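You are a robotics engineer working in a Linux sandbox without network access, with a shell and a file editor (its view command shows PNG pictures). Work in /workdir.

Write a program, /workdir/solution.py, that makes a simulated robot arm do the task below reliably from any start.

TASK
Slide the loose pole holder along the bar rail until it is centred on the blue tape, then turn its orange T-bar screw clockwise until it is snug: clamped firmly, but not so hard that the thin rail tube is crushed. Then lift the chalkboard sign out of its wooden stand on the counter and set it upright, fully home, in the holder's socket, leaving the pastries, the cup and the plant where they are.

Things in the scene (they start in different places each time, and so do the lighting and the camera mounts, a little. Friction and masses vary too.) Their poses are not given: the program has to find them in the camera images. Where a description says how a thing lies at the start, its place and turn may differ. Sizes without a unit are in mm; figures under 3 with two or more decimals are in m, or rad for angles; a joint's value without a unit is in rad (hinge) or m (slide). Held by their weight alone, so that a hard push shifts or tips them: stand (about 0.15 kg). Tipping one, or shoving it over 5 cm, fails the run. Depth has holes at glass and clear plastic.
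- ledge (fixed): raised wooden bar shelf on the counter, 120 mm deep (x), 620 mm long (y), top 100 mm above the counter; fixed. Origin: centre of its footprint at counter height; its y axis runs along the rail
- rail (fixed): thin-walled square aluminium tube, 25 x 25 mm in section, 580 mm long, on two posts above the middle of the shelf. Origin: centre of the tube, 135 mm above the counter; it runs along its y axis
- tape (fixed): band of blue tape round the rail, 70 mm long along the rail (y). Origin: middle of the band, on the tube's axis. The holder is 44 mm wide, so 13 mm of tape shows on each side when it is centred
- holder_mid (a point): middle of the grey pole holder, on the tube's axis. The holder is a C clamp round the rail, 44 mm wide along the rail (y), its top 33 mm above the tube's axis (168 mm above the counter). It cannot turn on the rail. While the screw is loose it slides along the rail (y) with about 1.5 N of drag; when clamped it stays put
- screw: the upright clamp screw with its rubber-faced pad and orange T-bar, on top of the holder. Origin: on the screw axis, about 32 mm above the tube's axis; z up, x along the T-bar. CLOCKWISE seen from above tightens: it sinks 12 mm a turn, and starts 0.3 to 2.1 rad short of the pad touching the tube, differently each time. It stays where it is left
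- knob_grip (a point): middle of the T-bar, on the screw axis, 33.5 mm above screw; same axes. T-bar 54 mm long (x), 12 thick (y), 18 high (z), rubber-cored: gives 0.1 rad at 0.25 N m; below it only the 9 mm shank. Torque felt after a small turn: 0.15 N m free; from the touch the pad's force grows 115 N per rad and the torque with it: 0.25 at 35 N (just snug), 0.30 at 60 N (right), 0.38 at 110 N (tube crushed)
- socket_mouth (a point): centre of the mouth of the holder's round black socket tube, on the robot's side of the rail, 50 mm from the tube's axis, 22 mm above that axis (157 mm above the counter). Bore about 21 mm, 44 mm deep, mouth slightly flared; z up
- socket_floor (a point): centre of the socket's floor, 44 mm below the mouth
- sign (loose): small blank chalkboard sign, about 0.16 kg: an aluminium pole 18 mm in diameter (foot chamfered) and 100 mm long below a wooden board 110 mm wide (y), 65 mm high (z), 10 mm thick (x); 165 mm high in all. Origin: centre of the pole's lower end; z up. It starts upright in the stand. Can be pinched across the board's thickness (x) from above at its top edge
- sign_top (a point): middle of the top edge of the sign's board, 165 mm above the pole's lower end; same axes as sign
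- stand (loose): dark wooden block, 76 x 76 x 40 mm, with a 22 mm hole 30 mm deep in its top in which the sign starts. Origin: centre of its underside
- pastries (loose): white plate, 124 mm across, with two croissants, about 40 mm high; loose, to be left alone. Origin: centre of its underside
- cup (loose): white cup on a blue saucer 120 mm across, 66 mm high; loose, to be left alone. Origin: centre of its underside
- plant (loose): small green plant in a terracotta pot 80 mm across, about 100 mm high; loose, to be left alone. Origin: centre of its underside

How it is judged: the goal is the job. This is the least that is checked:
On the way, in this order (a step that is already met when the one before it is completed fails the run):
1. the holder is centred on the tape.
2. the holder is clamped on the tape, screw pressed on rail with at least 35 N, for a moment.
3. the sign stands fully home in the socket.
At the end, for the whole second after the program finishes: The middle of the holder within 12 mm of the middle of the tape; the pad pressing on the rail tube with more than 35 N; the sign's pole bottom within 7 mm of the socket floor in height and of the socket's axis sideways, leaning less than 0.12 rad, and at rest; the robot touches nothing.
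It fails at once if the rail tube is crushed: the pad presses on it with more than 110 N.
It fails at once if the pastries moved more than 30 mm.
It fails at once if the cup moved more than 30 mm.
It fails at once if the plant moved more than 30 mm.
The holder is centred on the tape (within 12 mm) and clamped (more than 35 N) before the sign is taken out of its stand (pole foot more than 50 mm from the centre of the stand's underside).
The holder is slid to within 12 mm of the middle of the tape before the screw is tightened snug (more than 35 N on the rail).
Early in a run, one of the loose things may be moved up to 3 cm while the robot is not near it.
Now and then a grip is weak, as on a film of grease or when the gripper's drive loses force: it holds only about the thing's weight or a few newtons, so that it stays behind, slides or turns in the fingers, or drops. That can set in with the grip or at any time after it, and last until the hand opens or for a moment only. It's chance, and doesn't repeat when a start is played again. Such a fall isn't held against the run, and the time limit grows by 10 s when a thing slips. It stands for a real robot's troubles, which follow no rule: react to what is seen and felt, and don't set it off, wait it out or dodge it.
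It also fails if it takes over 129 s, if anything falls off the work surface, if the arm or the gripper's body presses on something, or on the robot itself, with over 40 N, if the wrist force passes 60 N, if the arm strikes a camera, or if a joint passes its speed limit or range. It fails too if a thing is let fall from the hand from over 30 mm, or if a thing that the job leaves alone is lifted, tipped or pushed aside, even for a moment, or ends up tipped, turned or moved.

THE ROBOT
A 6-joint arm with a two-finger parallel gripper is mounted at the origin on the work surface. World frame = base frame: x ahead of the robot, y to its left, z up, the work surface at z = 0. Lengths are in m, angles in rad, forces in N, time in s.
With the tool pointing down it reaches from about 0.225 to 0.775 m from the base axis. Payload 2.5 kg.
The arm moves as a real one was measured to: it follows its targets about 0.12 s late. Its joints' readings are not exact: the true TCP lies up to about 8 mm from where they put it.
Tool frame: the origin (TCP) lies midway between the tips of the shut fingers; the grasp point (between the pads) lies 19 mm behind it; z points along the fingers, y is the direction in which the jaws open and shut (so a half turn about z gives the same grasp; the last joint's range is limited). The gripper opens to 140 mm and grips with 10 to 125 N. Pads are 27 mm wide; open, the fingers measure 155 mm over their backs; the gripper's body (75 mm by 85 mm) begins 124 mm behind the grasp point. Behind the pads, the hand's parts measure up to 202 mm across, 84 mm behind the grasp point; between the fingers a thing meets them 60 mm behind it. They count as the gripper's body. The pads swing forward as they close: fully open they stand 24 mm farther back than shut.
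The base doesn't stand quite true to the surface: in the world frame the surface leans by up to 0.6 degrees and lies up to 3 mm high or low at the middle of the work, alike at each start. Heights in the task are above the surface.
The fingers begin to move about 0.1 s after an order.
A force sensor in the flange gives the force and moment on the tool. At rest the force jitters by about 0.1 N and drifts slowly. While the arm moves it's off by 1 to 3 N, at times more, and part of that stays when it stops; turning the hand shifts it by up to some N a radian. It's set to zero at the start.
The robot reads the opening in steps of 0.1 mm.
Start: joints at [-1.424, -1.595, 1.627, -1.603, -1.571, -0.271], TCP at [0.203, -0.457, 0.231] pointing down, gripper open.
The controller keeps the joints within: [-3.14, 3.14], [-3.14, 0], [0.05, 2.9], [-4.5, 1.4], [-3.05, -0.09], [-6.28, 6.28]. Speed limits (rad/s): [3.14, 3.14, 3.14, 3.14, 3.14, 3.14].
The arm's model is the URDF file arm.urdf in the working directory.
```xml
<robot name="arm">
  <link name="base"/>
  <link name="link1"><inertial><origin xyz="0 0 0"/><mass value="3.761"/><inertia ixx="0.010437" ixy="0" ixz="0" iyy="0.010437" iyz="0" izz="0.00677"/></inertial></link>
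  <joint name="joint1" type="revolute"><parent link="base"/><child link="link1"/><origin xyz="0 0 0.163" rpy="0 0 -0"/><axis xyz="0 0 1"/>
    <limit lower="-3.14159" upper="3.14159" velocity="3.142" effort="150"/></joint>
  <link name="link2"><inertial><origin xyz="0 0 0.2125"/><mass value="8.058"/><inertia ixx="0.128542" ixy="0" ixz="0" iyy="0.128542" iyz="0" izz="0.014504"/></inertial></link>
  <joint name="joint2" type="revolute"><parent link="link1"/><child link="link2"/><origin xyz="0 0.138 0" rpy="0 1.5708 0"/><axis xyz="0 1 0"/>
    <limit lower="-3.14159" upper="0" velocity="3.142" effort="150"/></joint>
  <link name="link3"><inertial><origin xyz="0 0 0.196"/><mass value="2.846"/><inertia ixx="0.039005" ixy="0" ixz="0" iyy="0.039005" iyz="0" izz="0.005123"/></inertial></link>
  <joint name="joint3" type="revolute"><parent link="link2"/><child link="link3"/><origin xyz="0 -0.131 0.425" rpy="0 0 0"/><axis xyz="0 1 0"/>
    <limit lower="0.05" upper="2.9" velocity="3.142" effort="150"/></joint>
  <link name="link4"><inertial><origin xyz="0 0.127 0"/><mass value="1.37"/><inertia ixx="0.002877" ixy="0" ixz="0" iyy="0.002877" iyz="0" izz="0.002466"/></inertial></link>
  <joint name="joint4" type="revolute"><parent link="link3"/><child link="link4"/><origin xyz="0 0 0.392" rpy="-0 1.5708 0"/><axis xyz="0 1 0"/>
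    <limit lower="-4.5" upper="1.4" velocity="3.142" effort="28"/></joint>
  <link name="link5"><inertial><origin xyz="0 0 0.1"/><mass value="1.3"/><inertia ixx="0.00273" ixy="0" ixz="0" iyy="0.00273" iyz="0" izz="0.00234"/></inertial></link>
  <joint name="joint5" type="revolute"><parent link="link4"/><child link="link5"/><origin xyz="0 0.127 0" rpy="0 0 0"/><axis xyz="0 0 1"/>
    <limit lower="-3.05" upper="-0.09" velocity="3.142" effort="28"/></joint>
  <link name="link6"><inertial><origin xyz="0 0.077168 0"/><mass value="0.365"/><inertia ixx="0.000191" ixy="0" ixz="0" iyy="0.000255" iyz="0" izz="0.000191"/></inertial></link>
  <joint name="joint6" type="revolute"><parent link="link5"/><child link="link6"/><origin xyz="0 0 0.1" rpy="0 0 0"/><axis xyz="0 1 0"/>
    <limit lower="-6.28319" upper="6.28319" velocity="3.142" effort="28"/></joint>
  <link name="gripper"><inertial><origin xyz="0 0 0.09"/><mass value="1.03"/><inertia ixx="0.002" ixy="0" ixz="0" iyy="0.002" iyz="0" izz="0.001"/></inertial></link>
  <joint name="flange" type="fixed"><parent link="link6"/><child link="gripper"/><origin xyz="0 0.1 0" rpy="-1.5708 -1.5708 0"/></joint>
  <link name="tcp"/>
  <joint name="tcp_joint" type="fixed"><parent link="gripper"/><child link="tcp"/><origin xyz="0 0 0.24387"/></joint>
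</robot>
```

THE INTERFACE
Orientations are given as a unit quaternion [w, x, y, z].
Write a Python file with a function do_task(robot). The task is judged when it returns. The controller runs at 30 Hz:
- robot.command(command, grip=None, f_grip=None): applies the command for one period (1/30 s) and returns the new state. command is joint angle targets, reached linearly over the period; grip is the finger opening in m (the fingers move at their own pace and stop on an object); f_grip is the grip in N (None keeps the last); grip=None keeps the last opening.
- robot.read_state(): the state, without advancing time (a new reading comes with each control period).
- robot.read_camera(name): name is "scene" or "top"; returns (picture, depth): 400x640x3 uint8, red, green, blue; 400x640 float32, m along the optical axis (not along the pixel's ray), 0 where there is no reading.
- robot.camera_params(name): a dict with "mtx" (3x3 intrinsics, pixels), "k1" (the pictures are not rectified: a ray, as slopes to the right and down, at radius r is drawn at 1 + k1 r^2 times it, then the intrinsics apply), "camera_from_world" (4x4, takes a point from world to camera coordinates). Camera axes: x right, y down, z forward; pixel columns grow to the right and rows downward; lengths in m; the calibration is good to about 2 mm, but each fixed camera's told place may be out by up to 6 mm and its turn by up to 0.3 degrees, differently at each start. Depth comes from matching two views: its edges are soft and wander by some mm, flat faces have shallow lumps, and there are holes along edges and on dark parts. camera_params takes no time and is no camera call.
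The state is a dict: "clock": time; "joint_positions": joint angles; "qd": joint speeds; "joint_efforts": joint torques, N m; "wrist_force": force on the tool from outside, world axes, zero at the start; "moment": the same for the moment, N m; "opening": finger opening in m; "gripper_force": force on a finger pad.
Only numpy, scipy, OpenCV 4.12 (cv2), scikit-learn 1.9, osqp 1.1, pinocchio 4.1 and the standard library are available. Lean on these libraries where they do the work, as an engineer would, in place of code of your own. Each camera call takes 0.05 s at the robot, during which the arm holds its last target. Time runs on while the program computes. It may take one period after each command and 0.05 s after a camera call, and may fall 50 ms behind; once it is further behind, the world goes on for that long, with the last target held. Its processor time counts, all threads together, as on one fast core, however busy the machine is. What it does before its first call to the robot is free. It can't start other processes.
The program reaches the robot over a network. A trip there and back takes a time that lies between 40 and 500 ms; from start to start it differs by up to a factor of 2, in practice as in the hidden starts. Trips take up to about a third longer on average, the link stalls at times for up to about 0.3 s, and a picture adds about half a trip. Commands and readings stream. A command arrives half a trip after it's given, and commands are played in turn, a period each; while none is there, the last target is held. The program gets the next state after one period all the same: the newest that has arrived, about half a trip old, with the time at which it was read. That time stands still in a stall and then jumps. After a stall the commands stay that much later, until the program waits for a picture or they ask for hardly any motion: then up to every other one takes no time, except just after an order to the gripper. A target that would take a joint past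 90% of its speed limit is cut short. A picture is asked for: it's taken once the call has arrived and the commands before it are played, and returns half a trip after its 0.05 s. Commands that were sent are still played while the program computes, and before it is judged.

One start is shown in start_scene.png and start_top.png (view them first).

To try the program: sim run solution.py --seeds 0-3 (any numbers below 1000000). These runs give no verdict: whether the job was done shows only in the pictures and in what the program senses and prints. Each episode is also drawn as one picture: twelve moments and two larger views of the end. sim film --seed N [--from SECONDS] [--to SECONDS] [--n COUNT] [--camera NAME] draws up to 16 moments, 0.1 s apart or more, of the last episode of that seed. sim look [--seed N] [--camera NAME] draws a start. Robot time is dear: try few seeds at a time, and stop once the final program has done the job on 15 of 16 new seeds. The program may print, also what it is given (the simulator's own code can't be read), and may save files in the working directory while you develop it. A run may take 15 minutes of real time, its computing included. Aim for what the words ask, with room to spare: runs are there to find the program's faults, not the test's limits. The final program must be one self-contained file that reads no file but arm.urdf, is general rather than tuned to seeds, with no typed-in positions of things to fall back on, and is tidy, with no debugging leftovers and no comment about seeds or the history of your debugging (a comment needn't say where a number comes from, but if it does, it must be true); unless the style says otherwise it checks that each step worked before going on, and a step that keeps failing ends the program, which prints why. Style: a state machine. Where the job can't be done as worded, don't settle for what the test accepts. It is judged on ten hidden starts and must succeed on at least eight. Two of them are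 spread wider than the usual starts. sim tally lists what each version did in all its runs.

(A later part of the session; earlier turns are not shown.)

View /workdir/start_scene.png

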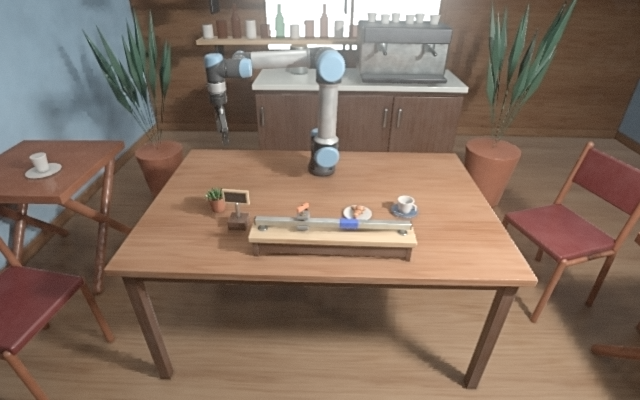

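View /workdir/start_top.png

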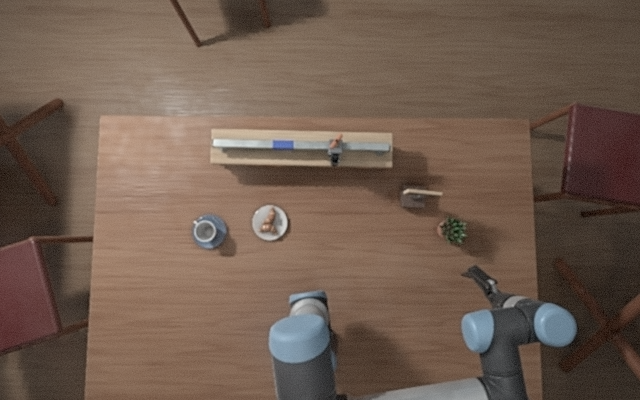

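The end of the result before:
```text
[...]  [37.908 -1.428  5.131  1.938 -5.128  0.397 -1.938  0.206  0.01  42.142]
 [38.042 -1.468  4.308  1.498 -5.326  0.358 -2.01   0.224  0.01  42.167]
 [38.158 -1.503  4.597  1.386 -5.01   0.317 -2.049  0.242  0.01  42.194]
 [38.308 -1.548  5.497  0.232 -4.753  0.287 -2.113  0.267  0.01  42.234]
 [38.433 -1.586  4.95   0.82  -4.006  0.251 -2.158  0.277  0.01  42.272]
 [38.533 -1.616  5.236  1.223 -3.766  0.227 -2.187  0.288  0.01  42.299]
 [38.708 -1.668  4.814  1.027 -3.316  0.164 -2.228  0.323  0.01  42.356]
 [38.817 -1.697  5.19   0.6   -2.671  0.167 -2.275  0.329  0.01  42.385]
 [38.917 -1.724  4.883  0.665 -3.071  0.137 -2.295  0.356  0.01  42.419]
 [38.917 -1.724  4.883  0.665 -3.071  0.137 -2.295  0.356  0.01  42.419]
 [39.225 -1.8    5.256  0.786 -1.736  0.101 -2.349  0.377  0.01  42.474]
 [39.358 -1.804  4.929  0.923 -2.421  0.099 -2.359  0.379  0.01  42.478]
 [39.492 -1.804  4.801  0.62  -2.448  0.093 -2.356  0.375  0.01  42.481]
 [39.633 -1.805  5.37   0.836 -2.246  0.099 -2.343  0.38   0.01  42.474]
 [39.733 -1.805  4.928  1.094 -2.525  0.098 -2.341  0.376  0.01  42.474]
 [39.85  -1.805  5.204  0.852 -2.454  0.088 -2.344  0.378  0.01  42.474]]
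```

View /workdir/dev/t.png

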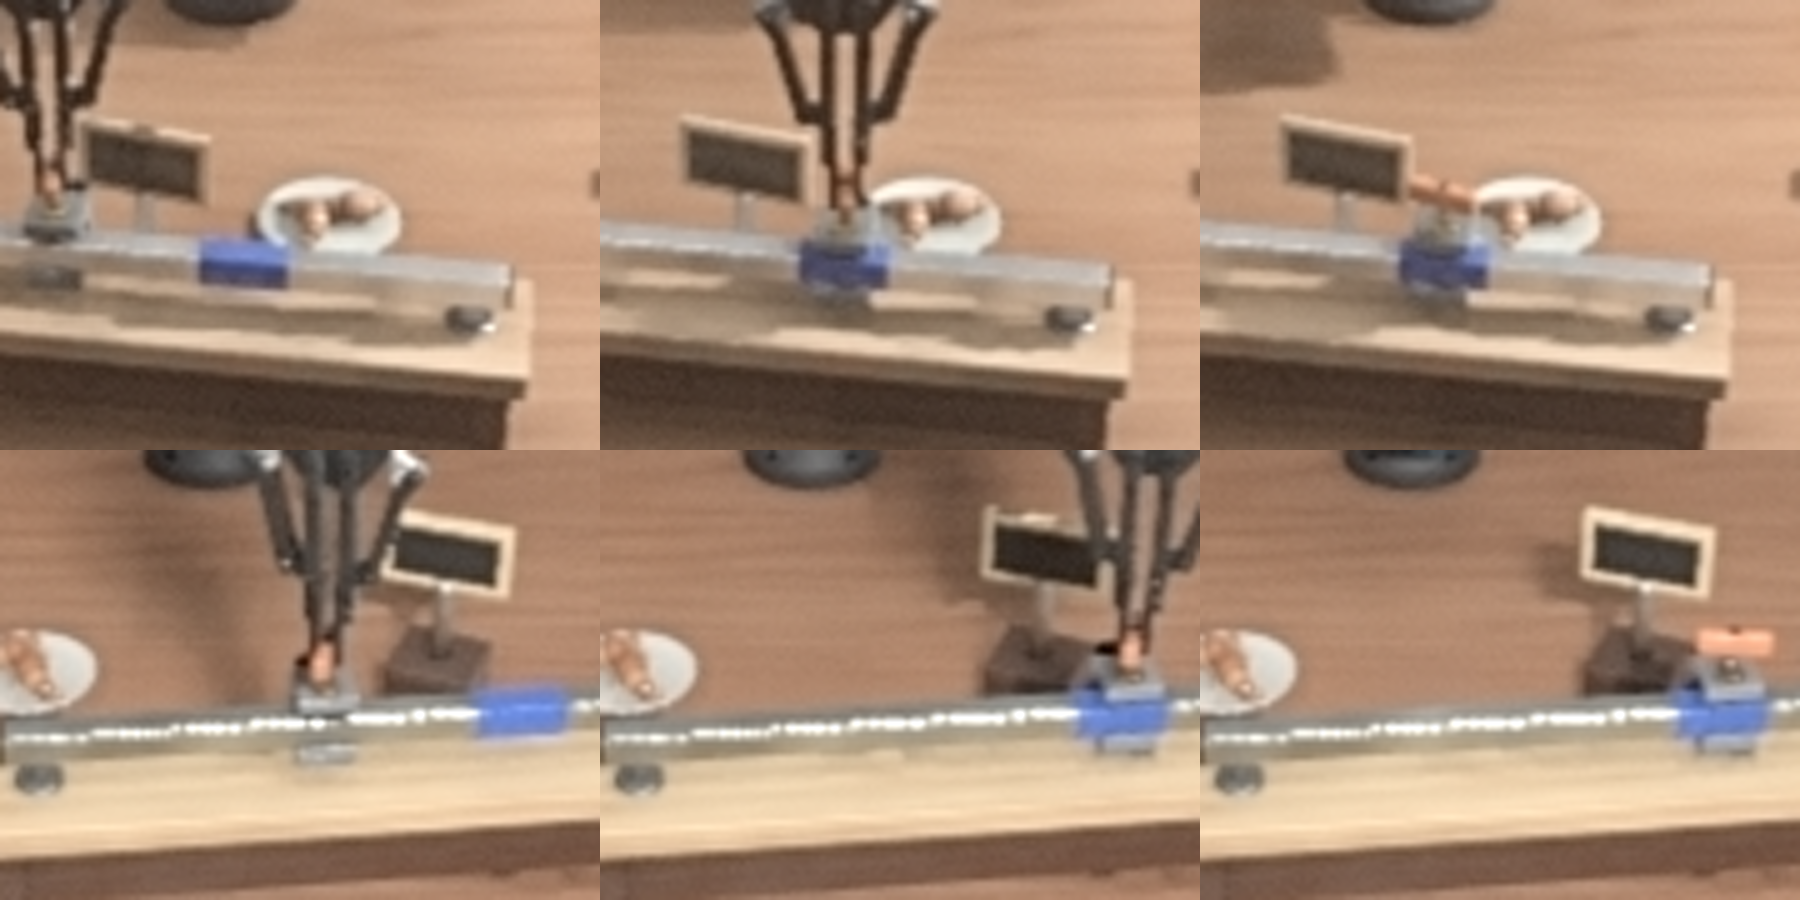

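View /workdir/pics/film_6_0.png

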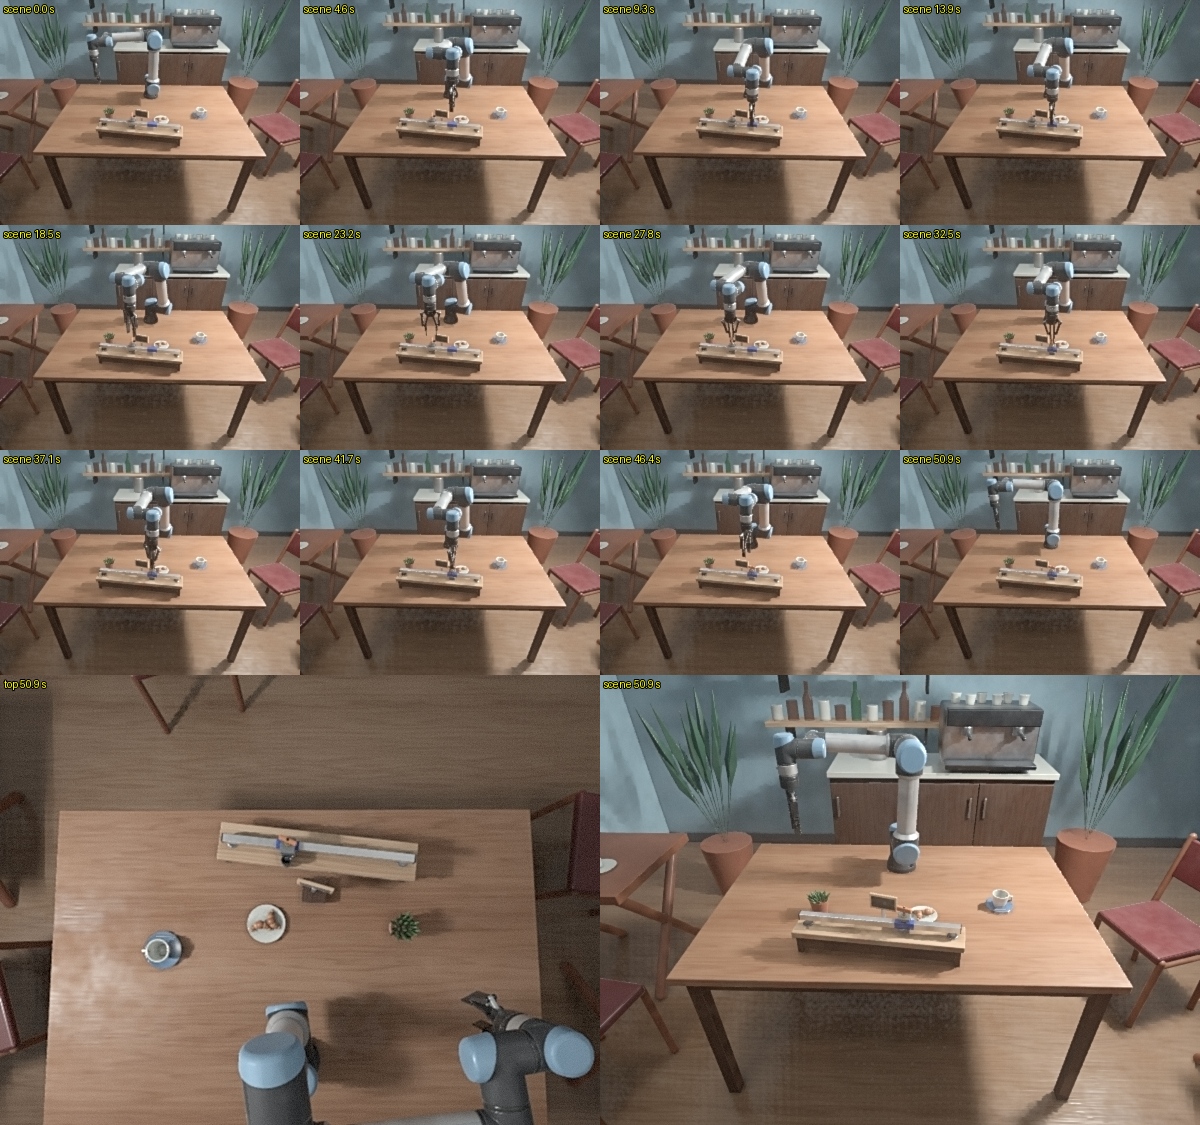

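```bash
cd /workdir; cat > dev/e2_main.py <<'E'
import pickle
def do_task(robot):
    cam=Camera(robot.camera_params('top'));arm=Arm(robot);pics={'tp':robot.camera_params('top'),'sp':robot.camera_params('scene')}
    try: run(robot,cam,arm,pics)
    finally:
        pics['log']=np.array(arm.log);pickle.dump(pics,open('data/e2_%d.pkl'%abs(cam.T[0,3]*1e6),'wb'))
def side(d): return np.array([-d[4],d[3],0])/.34
def run(robot,cam,arm,pics):
    im,de=pics['t0']=robot.read_camera('top');im=im.astype(np.float32);cam.level(de)
    P=cam.cloud(de);c,a=find_rail(cam,im,P);c,a=refine_rail(cam,im,c,a)
    st,w=find_tape(cam,im,c,a);sb,ob,ab=find_tbar(cam,im,P,c,a)
    u,n=unit(a),unit(a-np.pi/2);tape=c+st*u;print(tape,a,sb-st,ab)
    arm.move(arm.p+UP*.04);arm.grip=.06
    arm.move(tape+UP*.26,a-np.pi,v=.45);arm.move(tape+UP*.130,v=.2);arm.tag=1;arm.wait(.8);F0=arm.F()
    for g in np.arange(.06,.015,-.002): arm.grip=g;arm.step()
    arm.wait(1);f=side(arm.F()-F0)@n
    off=np.sign(f)*max(0,(arm.st['opening']-.0244)/2)+f/7300
    arm.move(arm.p+n*off,T=.6);arm.wait(1);f=side(arm.F()-F0)@n;print('off',off,f);off+=f/7300
    arm.tag=3;arm.grip=.06;arm.wait(.4);arm.move(arm.p+UP*.1)
    shift=off*n;bar=c+sb*u+shift
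    arm.move(bar+UP*.235,ab);arm.move(bar+UP*.185,v=.1);arm.tag=5;arm.wait(.8);F0=arm.F();i0=len(arm.log)
    for g in np.arange(.05,.004,-.001): arm.grip=g;arm.step()
    arm.wait(.8);L=np.array(arm.log[i0:]);f=np.array([side(l[10:16]-F0)@unit(ab+np.pi/2) for l in L]);i=np.argmax(abs(f)>.6)
    e=np.sign(f[i])*(L[i,16]+.0005-.012)/2/(unit(ab+np.pi/2)@u);print('along',e);shift=shift+e*u
    arm.force=40;arm.wait(.3)
    arm.tag=6;arm.move(tape+shift+UP*.185,v=.1);arm.wait(1);print('slid',(arm.F()-F0).round(3))
    arm.tag=7
    def turn(w):
        d=w/30;F=arm.F(3)-F0
        arm.step(arm.p-UP*d*.012/2/np.pi+(side(F)+UP*F[2])/7300/40,arm.yaw-d);return F
    for i in range(330):
        F=turn(.3)
        if F[5]>.25 and i>30:break
    for i in range(45):turn(0)
    arm.tag=8
    for i in range(100):turn(-.3)
    for i in range(30):turn(0)
    arm.tag=9
    for k in range(10):
        for i in range(6):turn(.5)
        for i in range(30):turn(0)
    arm.tag=10;axis=arm.p.copy();print('axis',axis-tape-shift)
    arm.grip=.06;arm.wait(1.2);print((arm.F()-F0).round(3))
    arm.move(arm.p+UP*.08);arm.move(np.array([.2,-.45,.27]),-1.15);im,de=pics['t3']=robot.read_camera('top');pics['s3']=robot.read_camera('scene')
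    im=im.astype(np.float32);P=cam.cloud(de);sb,ob,ab=find_tbar(cam,im,P,c,a);print('centred',sb-st,ob,ab,wrap(arm.log[-200][5],np.pi))
    sc,sa=find_sign(cam,im,P,c,a);arm.force=40
    arm.move(sc+shift+UP*.25,sa-np.pi/2,v=.45);arm.move(sc+shift+UP*.14,v=.15);arm.tag=11;arm.wait(.7)
    for g in np.arange(.05,.0,-.002): arm.grip=g;arm.step()
    arm.wait(1);arm.tag=12;arm.move(arm.p+UP*.05,v=.08);arm.wait(1);arm.move(arm.p+UP*.15,v=.2)
    sock=np.r_[axis[:2],0]-.05*n;arm.move(sock+UP*.34,a-np.pi,v=.25);arm.move(sock+UP*(.157+.13+.015),v=.1);arm.wait(1);pics['s4']=robot.read_camera('scene');pics['sock']=sock-shift;pics['a']=a
    arm.tag=13;arm.wait(.3);F0=arm.F()
    for i in range(220):
        arm.step(arm.p-UP*.012/30)
        if (arm.F(2)-F0)[2]>5:break
    arm.wait(1);print('z',arm.p[2]-.13,(arm.F()-F0).round(2))
    if arm.p[2]-.13<.135:
        arm.tag=14;arm.grip=.06;arm.wait(.6);arm.move(arm.p+UP*.07);arm.move(np.array([.2,-.45,.33]),-1.15);pics['t5']=robot.read_camera('top');pics['s5']=robot.read_camera('scene')
E
cat dev/base.py dev/arm.py dev/e2_main.py > dev/e2.py; sim run dev/e2.py --seeds 1-2; ls data
python3 dev/plot.py data/e2_12741.pkl dev/t.png;python3 dev/plot.py data/e2_21336.pkl dev/s.png
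```

View /workdir/dev/t.png

View /workdir/dev/s.png

```text
seed 1: ran (72.43 s)
  peaks (forces smoothed over 0.04 s; joint_speed as a share of its limit): {'wrist_N': 50.43, 'joint_speed': 0.83}
  printed:
    [0.65214296 0.24182028 0.        ] 1.6813258935775568 -0.15269508444050633 -0.27479503813452855
    off 0.0012589669070059448 -0.4587803973596785
    along -0.007914844278313182
    slid [-1.403 -1.916 -4.342 -0.647  0.432 -0.136]
    axis [ 1.17946487e-03 -7.40750893e-05  1.82003814e-01]
    [-3.488 -2.827  0.241 -0.024  0.027 -0.077]
    centred -0.0009169721583036361 -0.00010626226386343342 1.434623054144784 1.4367976154552657
    z 0.10559999999999814 [-6.580e+00 -7.600e-01  5.152e+01 -4.000e-01  2.800e+00 -2.000e-02]
seed 2: stopped at 66.95 s: the force at the wrist passed 60 N (66.95 s)
  peaks (forces smoothed over 0.04 s; joint_speed as a share of its limit): {'wrist_N': 60.15, 'joint_speed': 0.81}
  printed:
    [0.63730191 0.09549796 0.        ] 1.4721538024766978 -0.1529366191509632 -0.0731551130602055
    off -0.009299432224679889 -1.244806945949206
    along -0.0005421760914663219
    slid [-1.409 -1.773 -6.015 -0.529  0.357 -0.02 ]
    axis [ 1.82801621e-03 -1.38662472e-04  1.80451935e-01]
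    [-1.495 -1.778  0.223  0.025 -0.01   0.016]
    centred 0.0005148018599092433 0.00034890637836327876 0.9523809738893148 0.97843754052959
seed 1 drawn, picture: /workdir/pics/film_8_1.png
seed 2 drawn, picture: /workdir/pics/film_8_2.png
2 run
e1_12741.pkl
e1_9055.pkl
e2_12741.pkl
e2_21336.pkl
g0_12741.pkl
g1_2525.pkl
g2_-21336.pkl
g3_-9055.pkl
```

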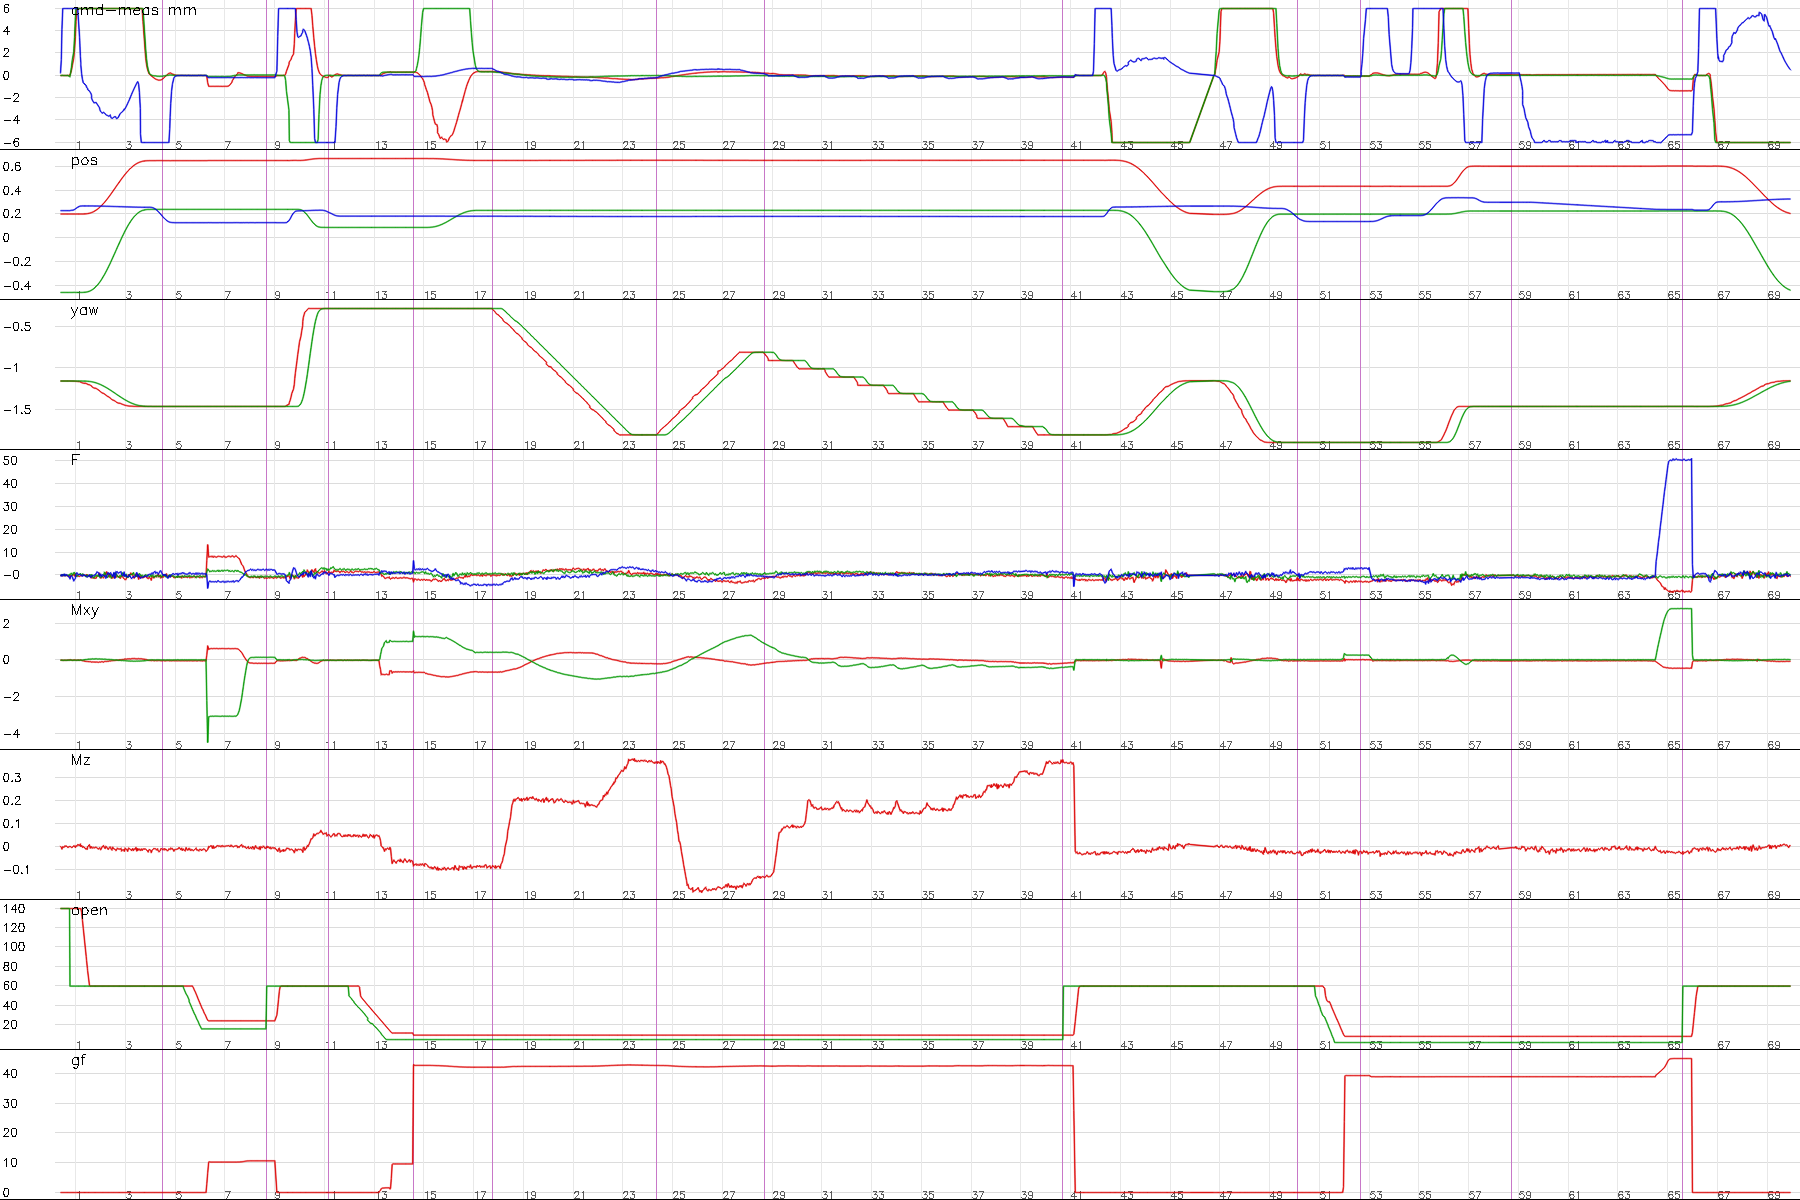

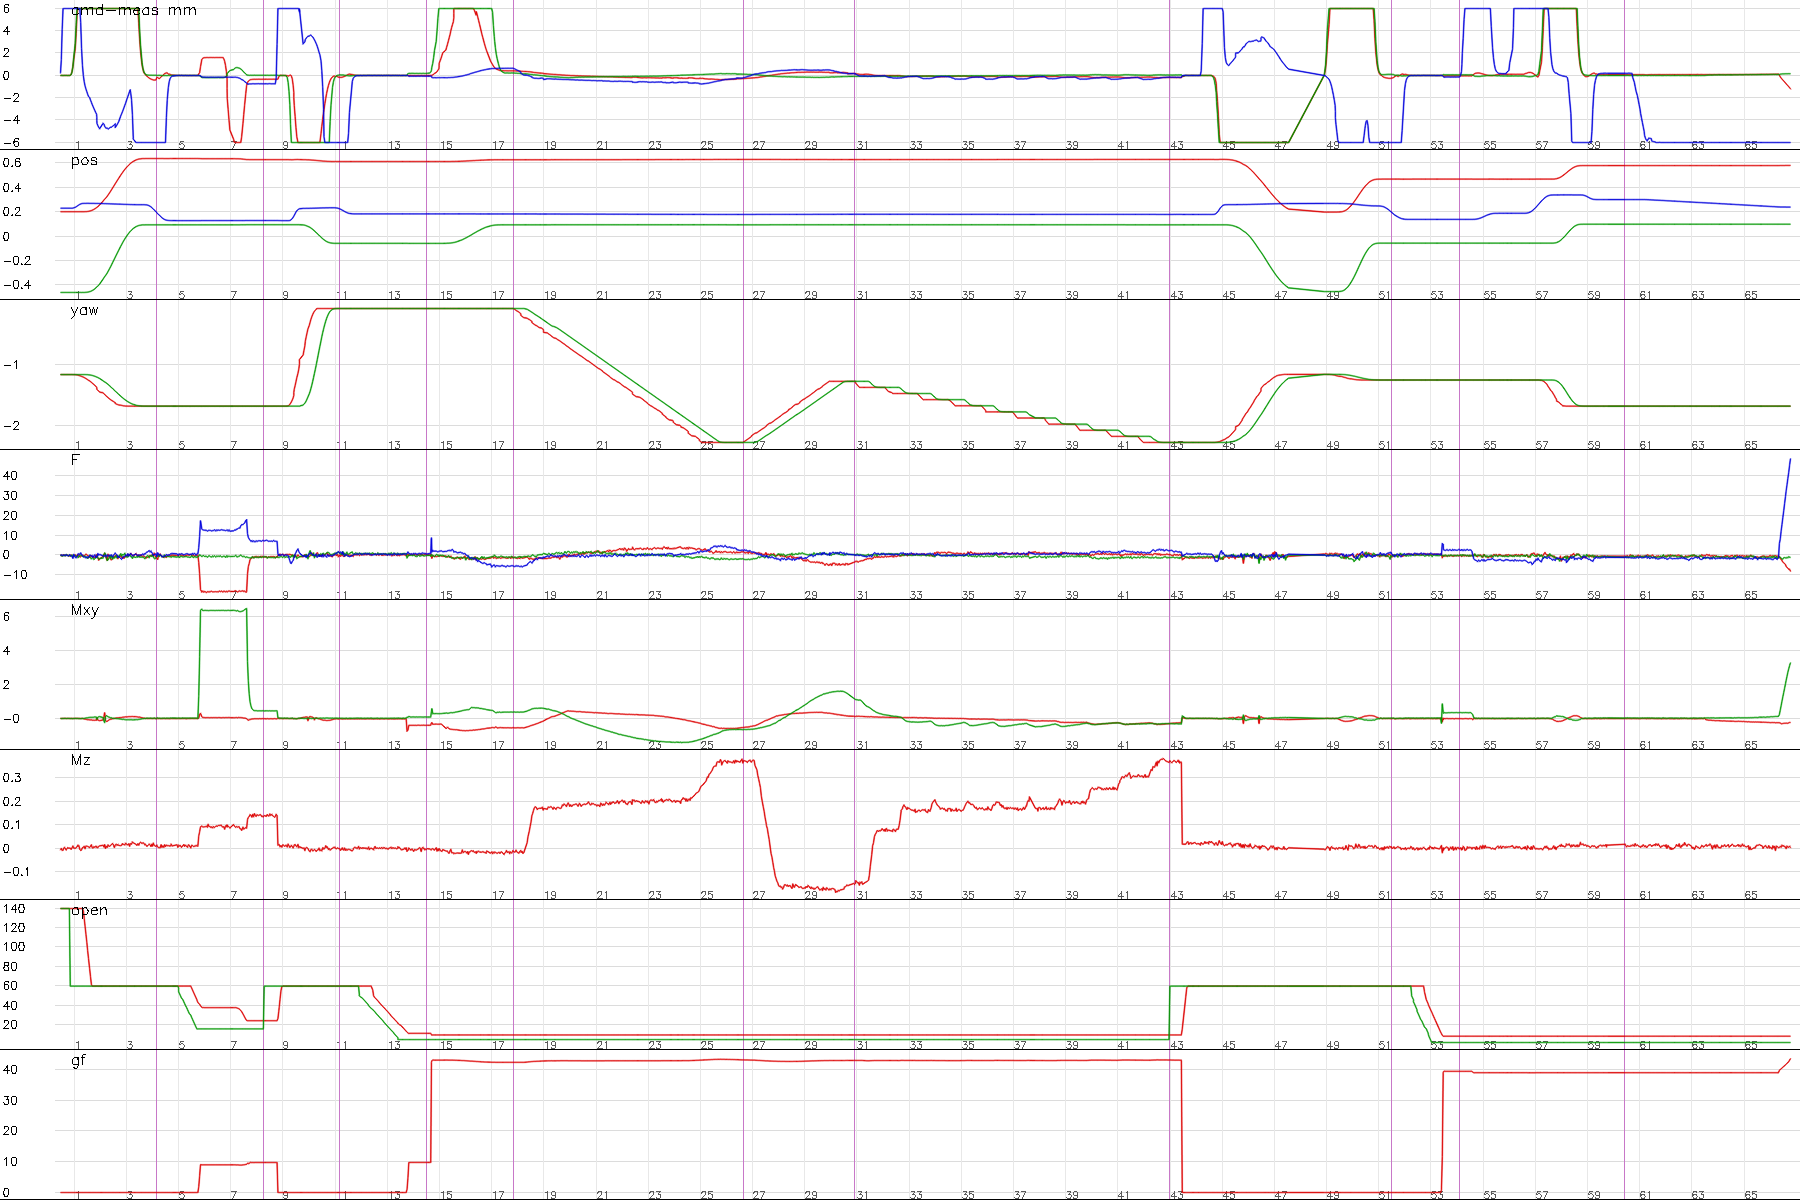

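```bash
cd /workdir; cat > dev/a2.py <<'E'
import sys;sys.path.insert(0,'dev')
import pickle,numpy as np,cv2
ims=[]
for f in ('data/e2_12741.pkl','data/e2_21336.pkl'):
    L=pickle.load(open(f,'rb'))['log'];y0=L[L[:,1]==7][0,9]
    im=np.full((800,900,3),255,np.uint8)
    M=L[(L[:,1]>=7)&(L[:,1]<=9)];z=L[L[:,1]==10][25:36,15].mean()
    T=M[:,15]-z;s=y0-M[:,9]-0.43*T;s-=s.max()
    for v in np.arange(-.3,.5,.05):cv2.line(im,(0,int(480-v*1000)),(900,int(480-v*1000)),(220,)*3);cv2.putText(im,'%.2f'%v,(0,int(480-v*1000)),0,.4,(0,0,0))
    for v in np.arange(-1,.1,.1):cv2.line(im,(int(850+v*800),0),(int(850+v*800),800),(220,)*3);cv2.putText(im,'%.1f'%v,(int(850+v*800),790),0,.4,(0,0,0))
    for a,b,t in zip(s,T,M[:,1]):cv2.circle(im,(int(850+a*800),int(480-b*1000)),2,{7:(0,0,255),8:(255,0,0),9:(0,160,0)}[t],-1)
    ims.append(im)
    fw=(M[:,1]==7)&(s>-.27)&(s<-.02);rv=(M[:,1]==8)&(s>-.3)&(s<-.03)
    a,b=np.polyfit(s[fw],T[fw],1),np.polyfit(s[rv],T[rv],1);print(a,b,'rate',(a[0]+b[0])/2/.00191,'F',(a[1]+b[1])/2/.00191)
cv2.imwrite('dev/t.png',np.hstack(ims))
d=pickle.load(open('data/e2_12741.pkl','rb'));e=pickle.load(open('data/e2_21336.pkl','rb'))
z=lambda im,y,x:cv2.resize(im[y:y+100,x:x+90,::-1],None,fx=5,fy=5,interpolation=cv2.INTER_CUBIC)
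cv2.imwrite('dev/s.png',np.hstack([z(d['s4'][0],150,330),z(e['s4'][0],150,300),z(d['s5'][0],150,330),z(d['t5'][0],110,200)]))
E
python3 dev/a2.py; sim tally
```

View /workdir/dev/t.png

View /workdir/dev/s.png

```text
[0.65156834 0.4197708 ] [ 0.0115999 -0.1548191] rate 173.6042516773743 F 69.35908484275402
[0.71131217 0.36991502] [ 0.01161921 -0.18053465] rate 189.24905304126904 F 49.57601456043475
version 1, dev/grab.py: 4 runs, on seeds 0-3; peak wrist force 0 N, highest fall 0 mm, largest shift of a thing to be left alone 0 mm
version 2, dev/e1.py: 2 runs, on seeds 0-1; peak wrist force 44 N, highest fall 0 mm, largest shift of a thing to be left alone 0 mm
version 3, dev/e2.py: 2 runs, on seeds 1-2; peak wrist force 60 N, highest fall 0 mm, largest shift of a thing to be left alone 0 mm
The program as it stands hasn't run.
```

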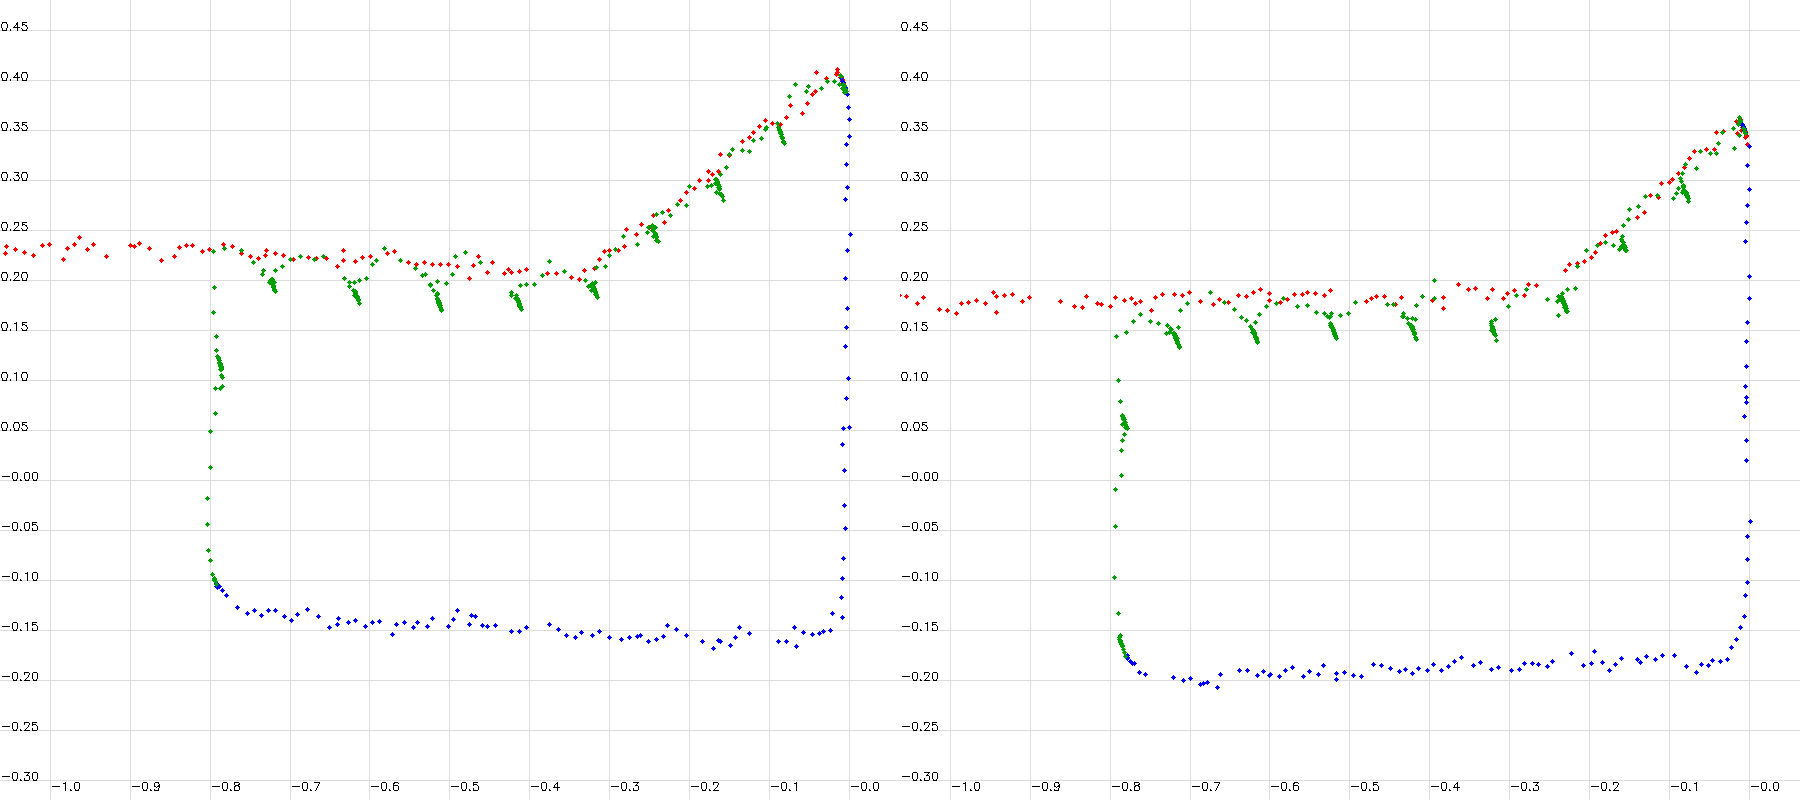

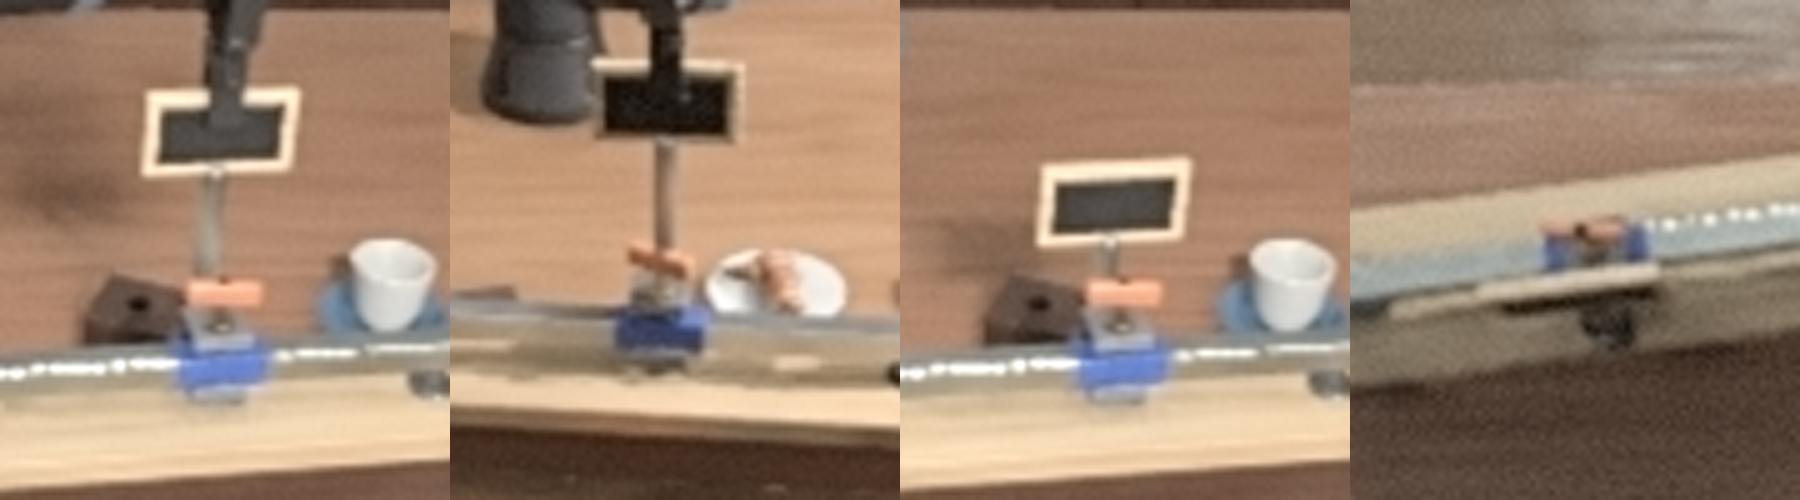

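```bash
cd /workdir; python3 - <<'E'
s=open('dev/e2_main.py').read().replace('e2_','e3_')
s=s[:s.index("    arm.tag=7")]+'''
    arm.tag=7
    def turn(w,fz=0,g=40):
        d=w/30;F=arm.F(3)-F0
        arm.step(arm.p-UP*d*.012/2/np.pi+(side(F)+UP*(F[2]-fz))/7300/g,arm.yaw-d);return F
    for i in range(330):
        F=turn(.3)
        if F[5]>.225 and i>30:break
    for i in range(30):turn(0)
    top=arm.yaw
    for i in range(100):turn(-.3)
    for fz in (20,-20):
        arm.tag+=1
        for i in range(75):turn(0,fz,25)
        for i in range(50):turn(.3,fz)
        for i in range(50):turn(-.3,fz)
    for i in range(60):turn(0,0,25)
    while arm.yaw>top+.42:turn(.3)
    for i in range(30):turn(0)
    arm.tag=20;p0=arm.p.copy();y0=arm.yaw
    for i in range(600):
        t=i/30;d=.018*t
        arm.step(p0+u*.007*np.sin(t*2*np.pi/2.5)-UP*d*.00191,y0-d)
        if abs(side(arm.F(2)-F0)@u)>27:break
    arm.grip=.06;arm.wait(1.2);pics['F0']=F0;pics['u']=u
'''
open('dev/e3_main.py','w').write(s)
E
cat dev/base.py dev/arm.py dev/e3_main.py > dev/e3.py; sim run dev/e3.py --seeds 1; python3 dev/plot.py data/e3_12741.pkl dev/t.png 17
```

View /workdir/dev/t.png

```text
seed 1: ran (66.48 s)
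  peaks (forces smoothed over 0.04 s; joint_speed as a share of its limit): {'wrist_N': 24.98, 'joint_speed': 0.83}
  printed:
    [0.65214296 0.24182028 0.        ] 1.6813258935775568 -0.15269508444050633 -0.27479503813452855
    off 0.0012589669070059448 -0.4587803973596785
    along -0.007914844278313182
    slid [-1.403 -1.916 -4.342 -0.647  0.432 -0.136]
seed 1 drawn, picture: /workdir/pics/film_9_1.png
1 run
```

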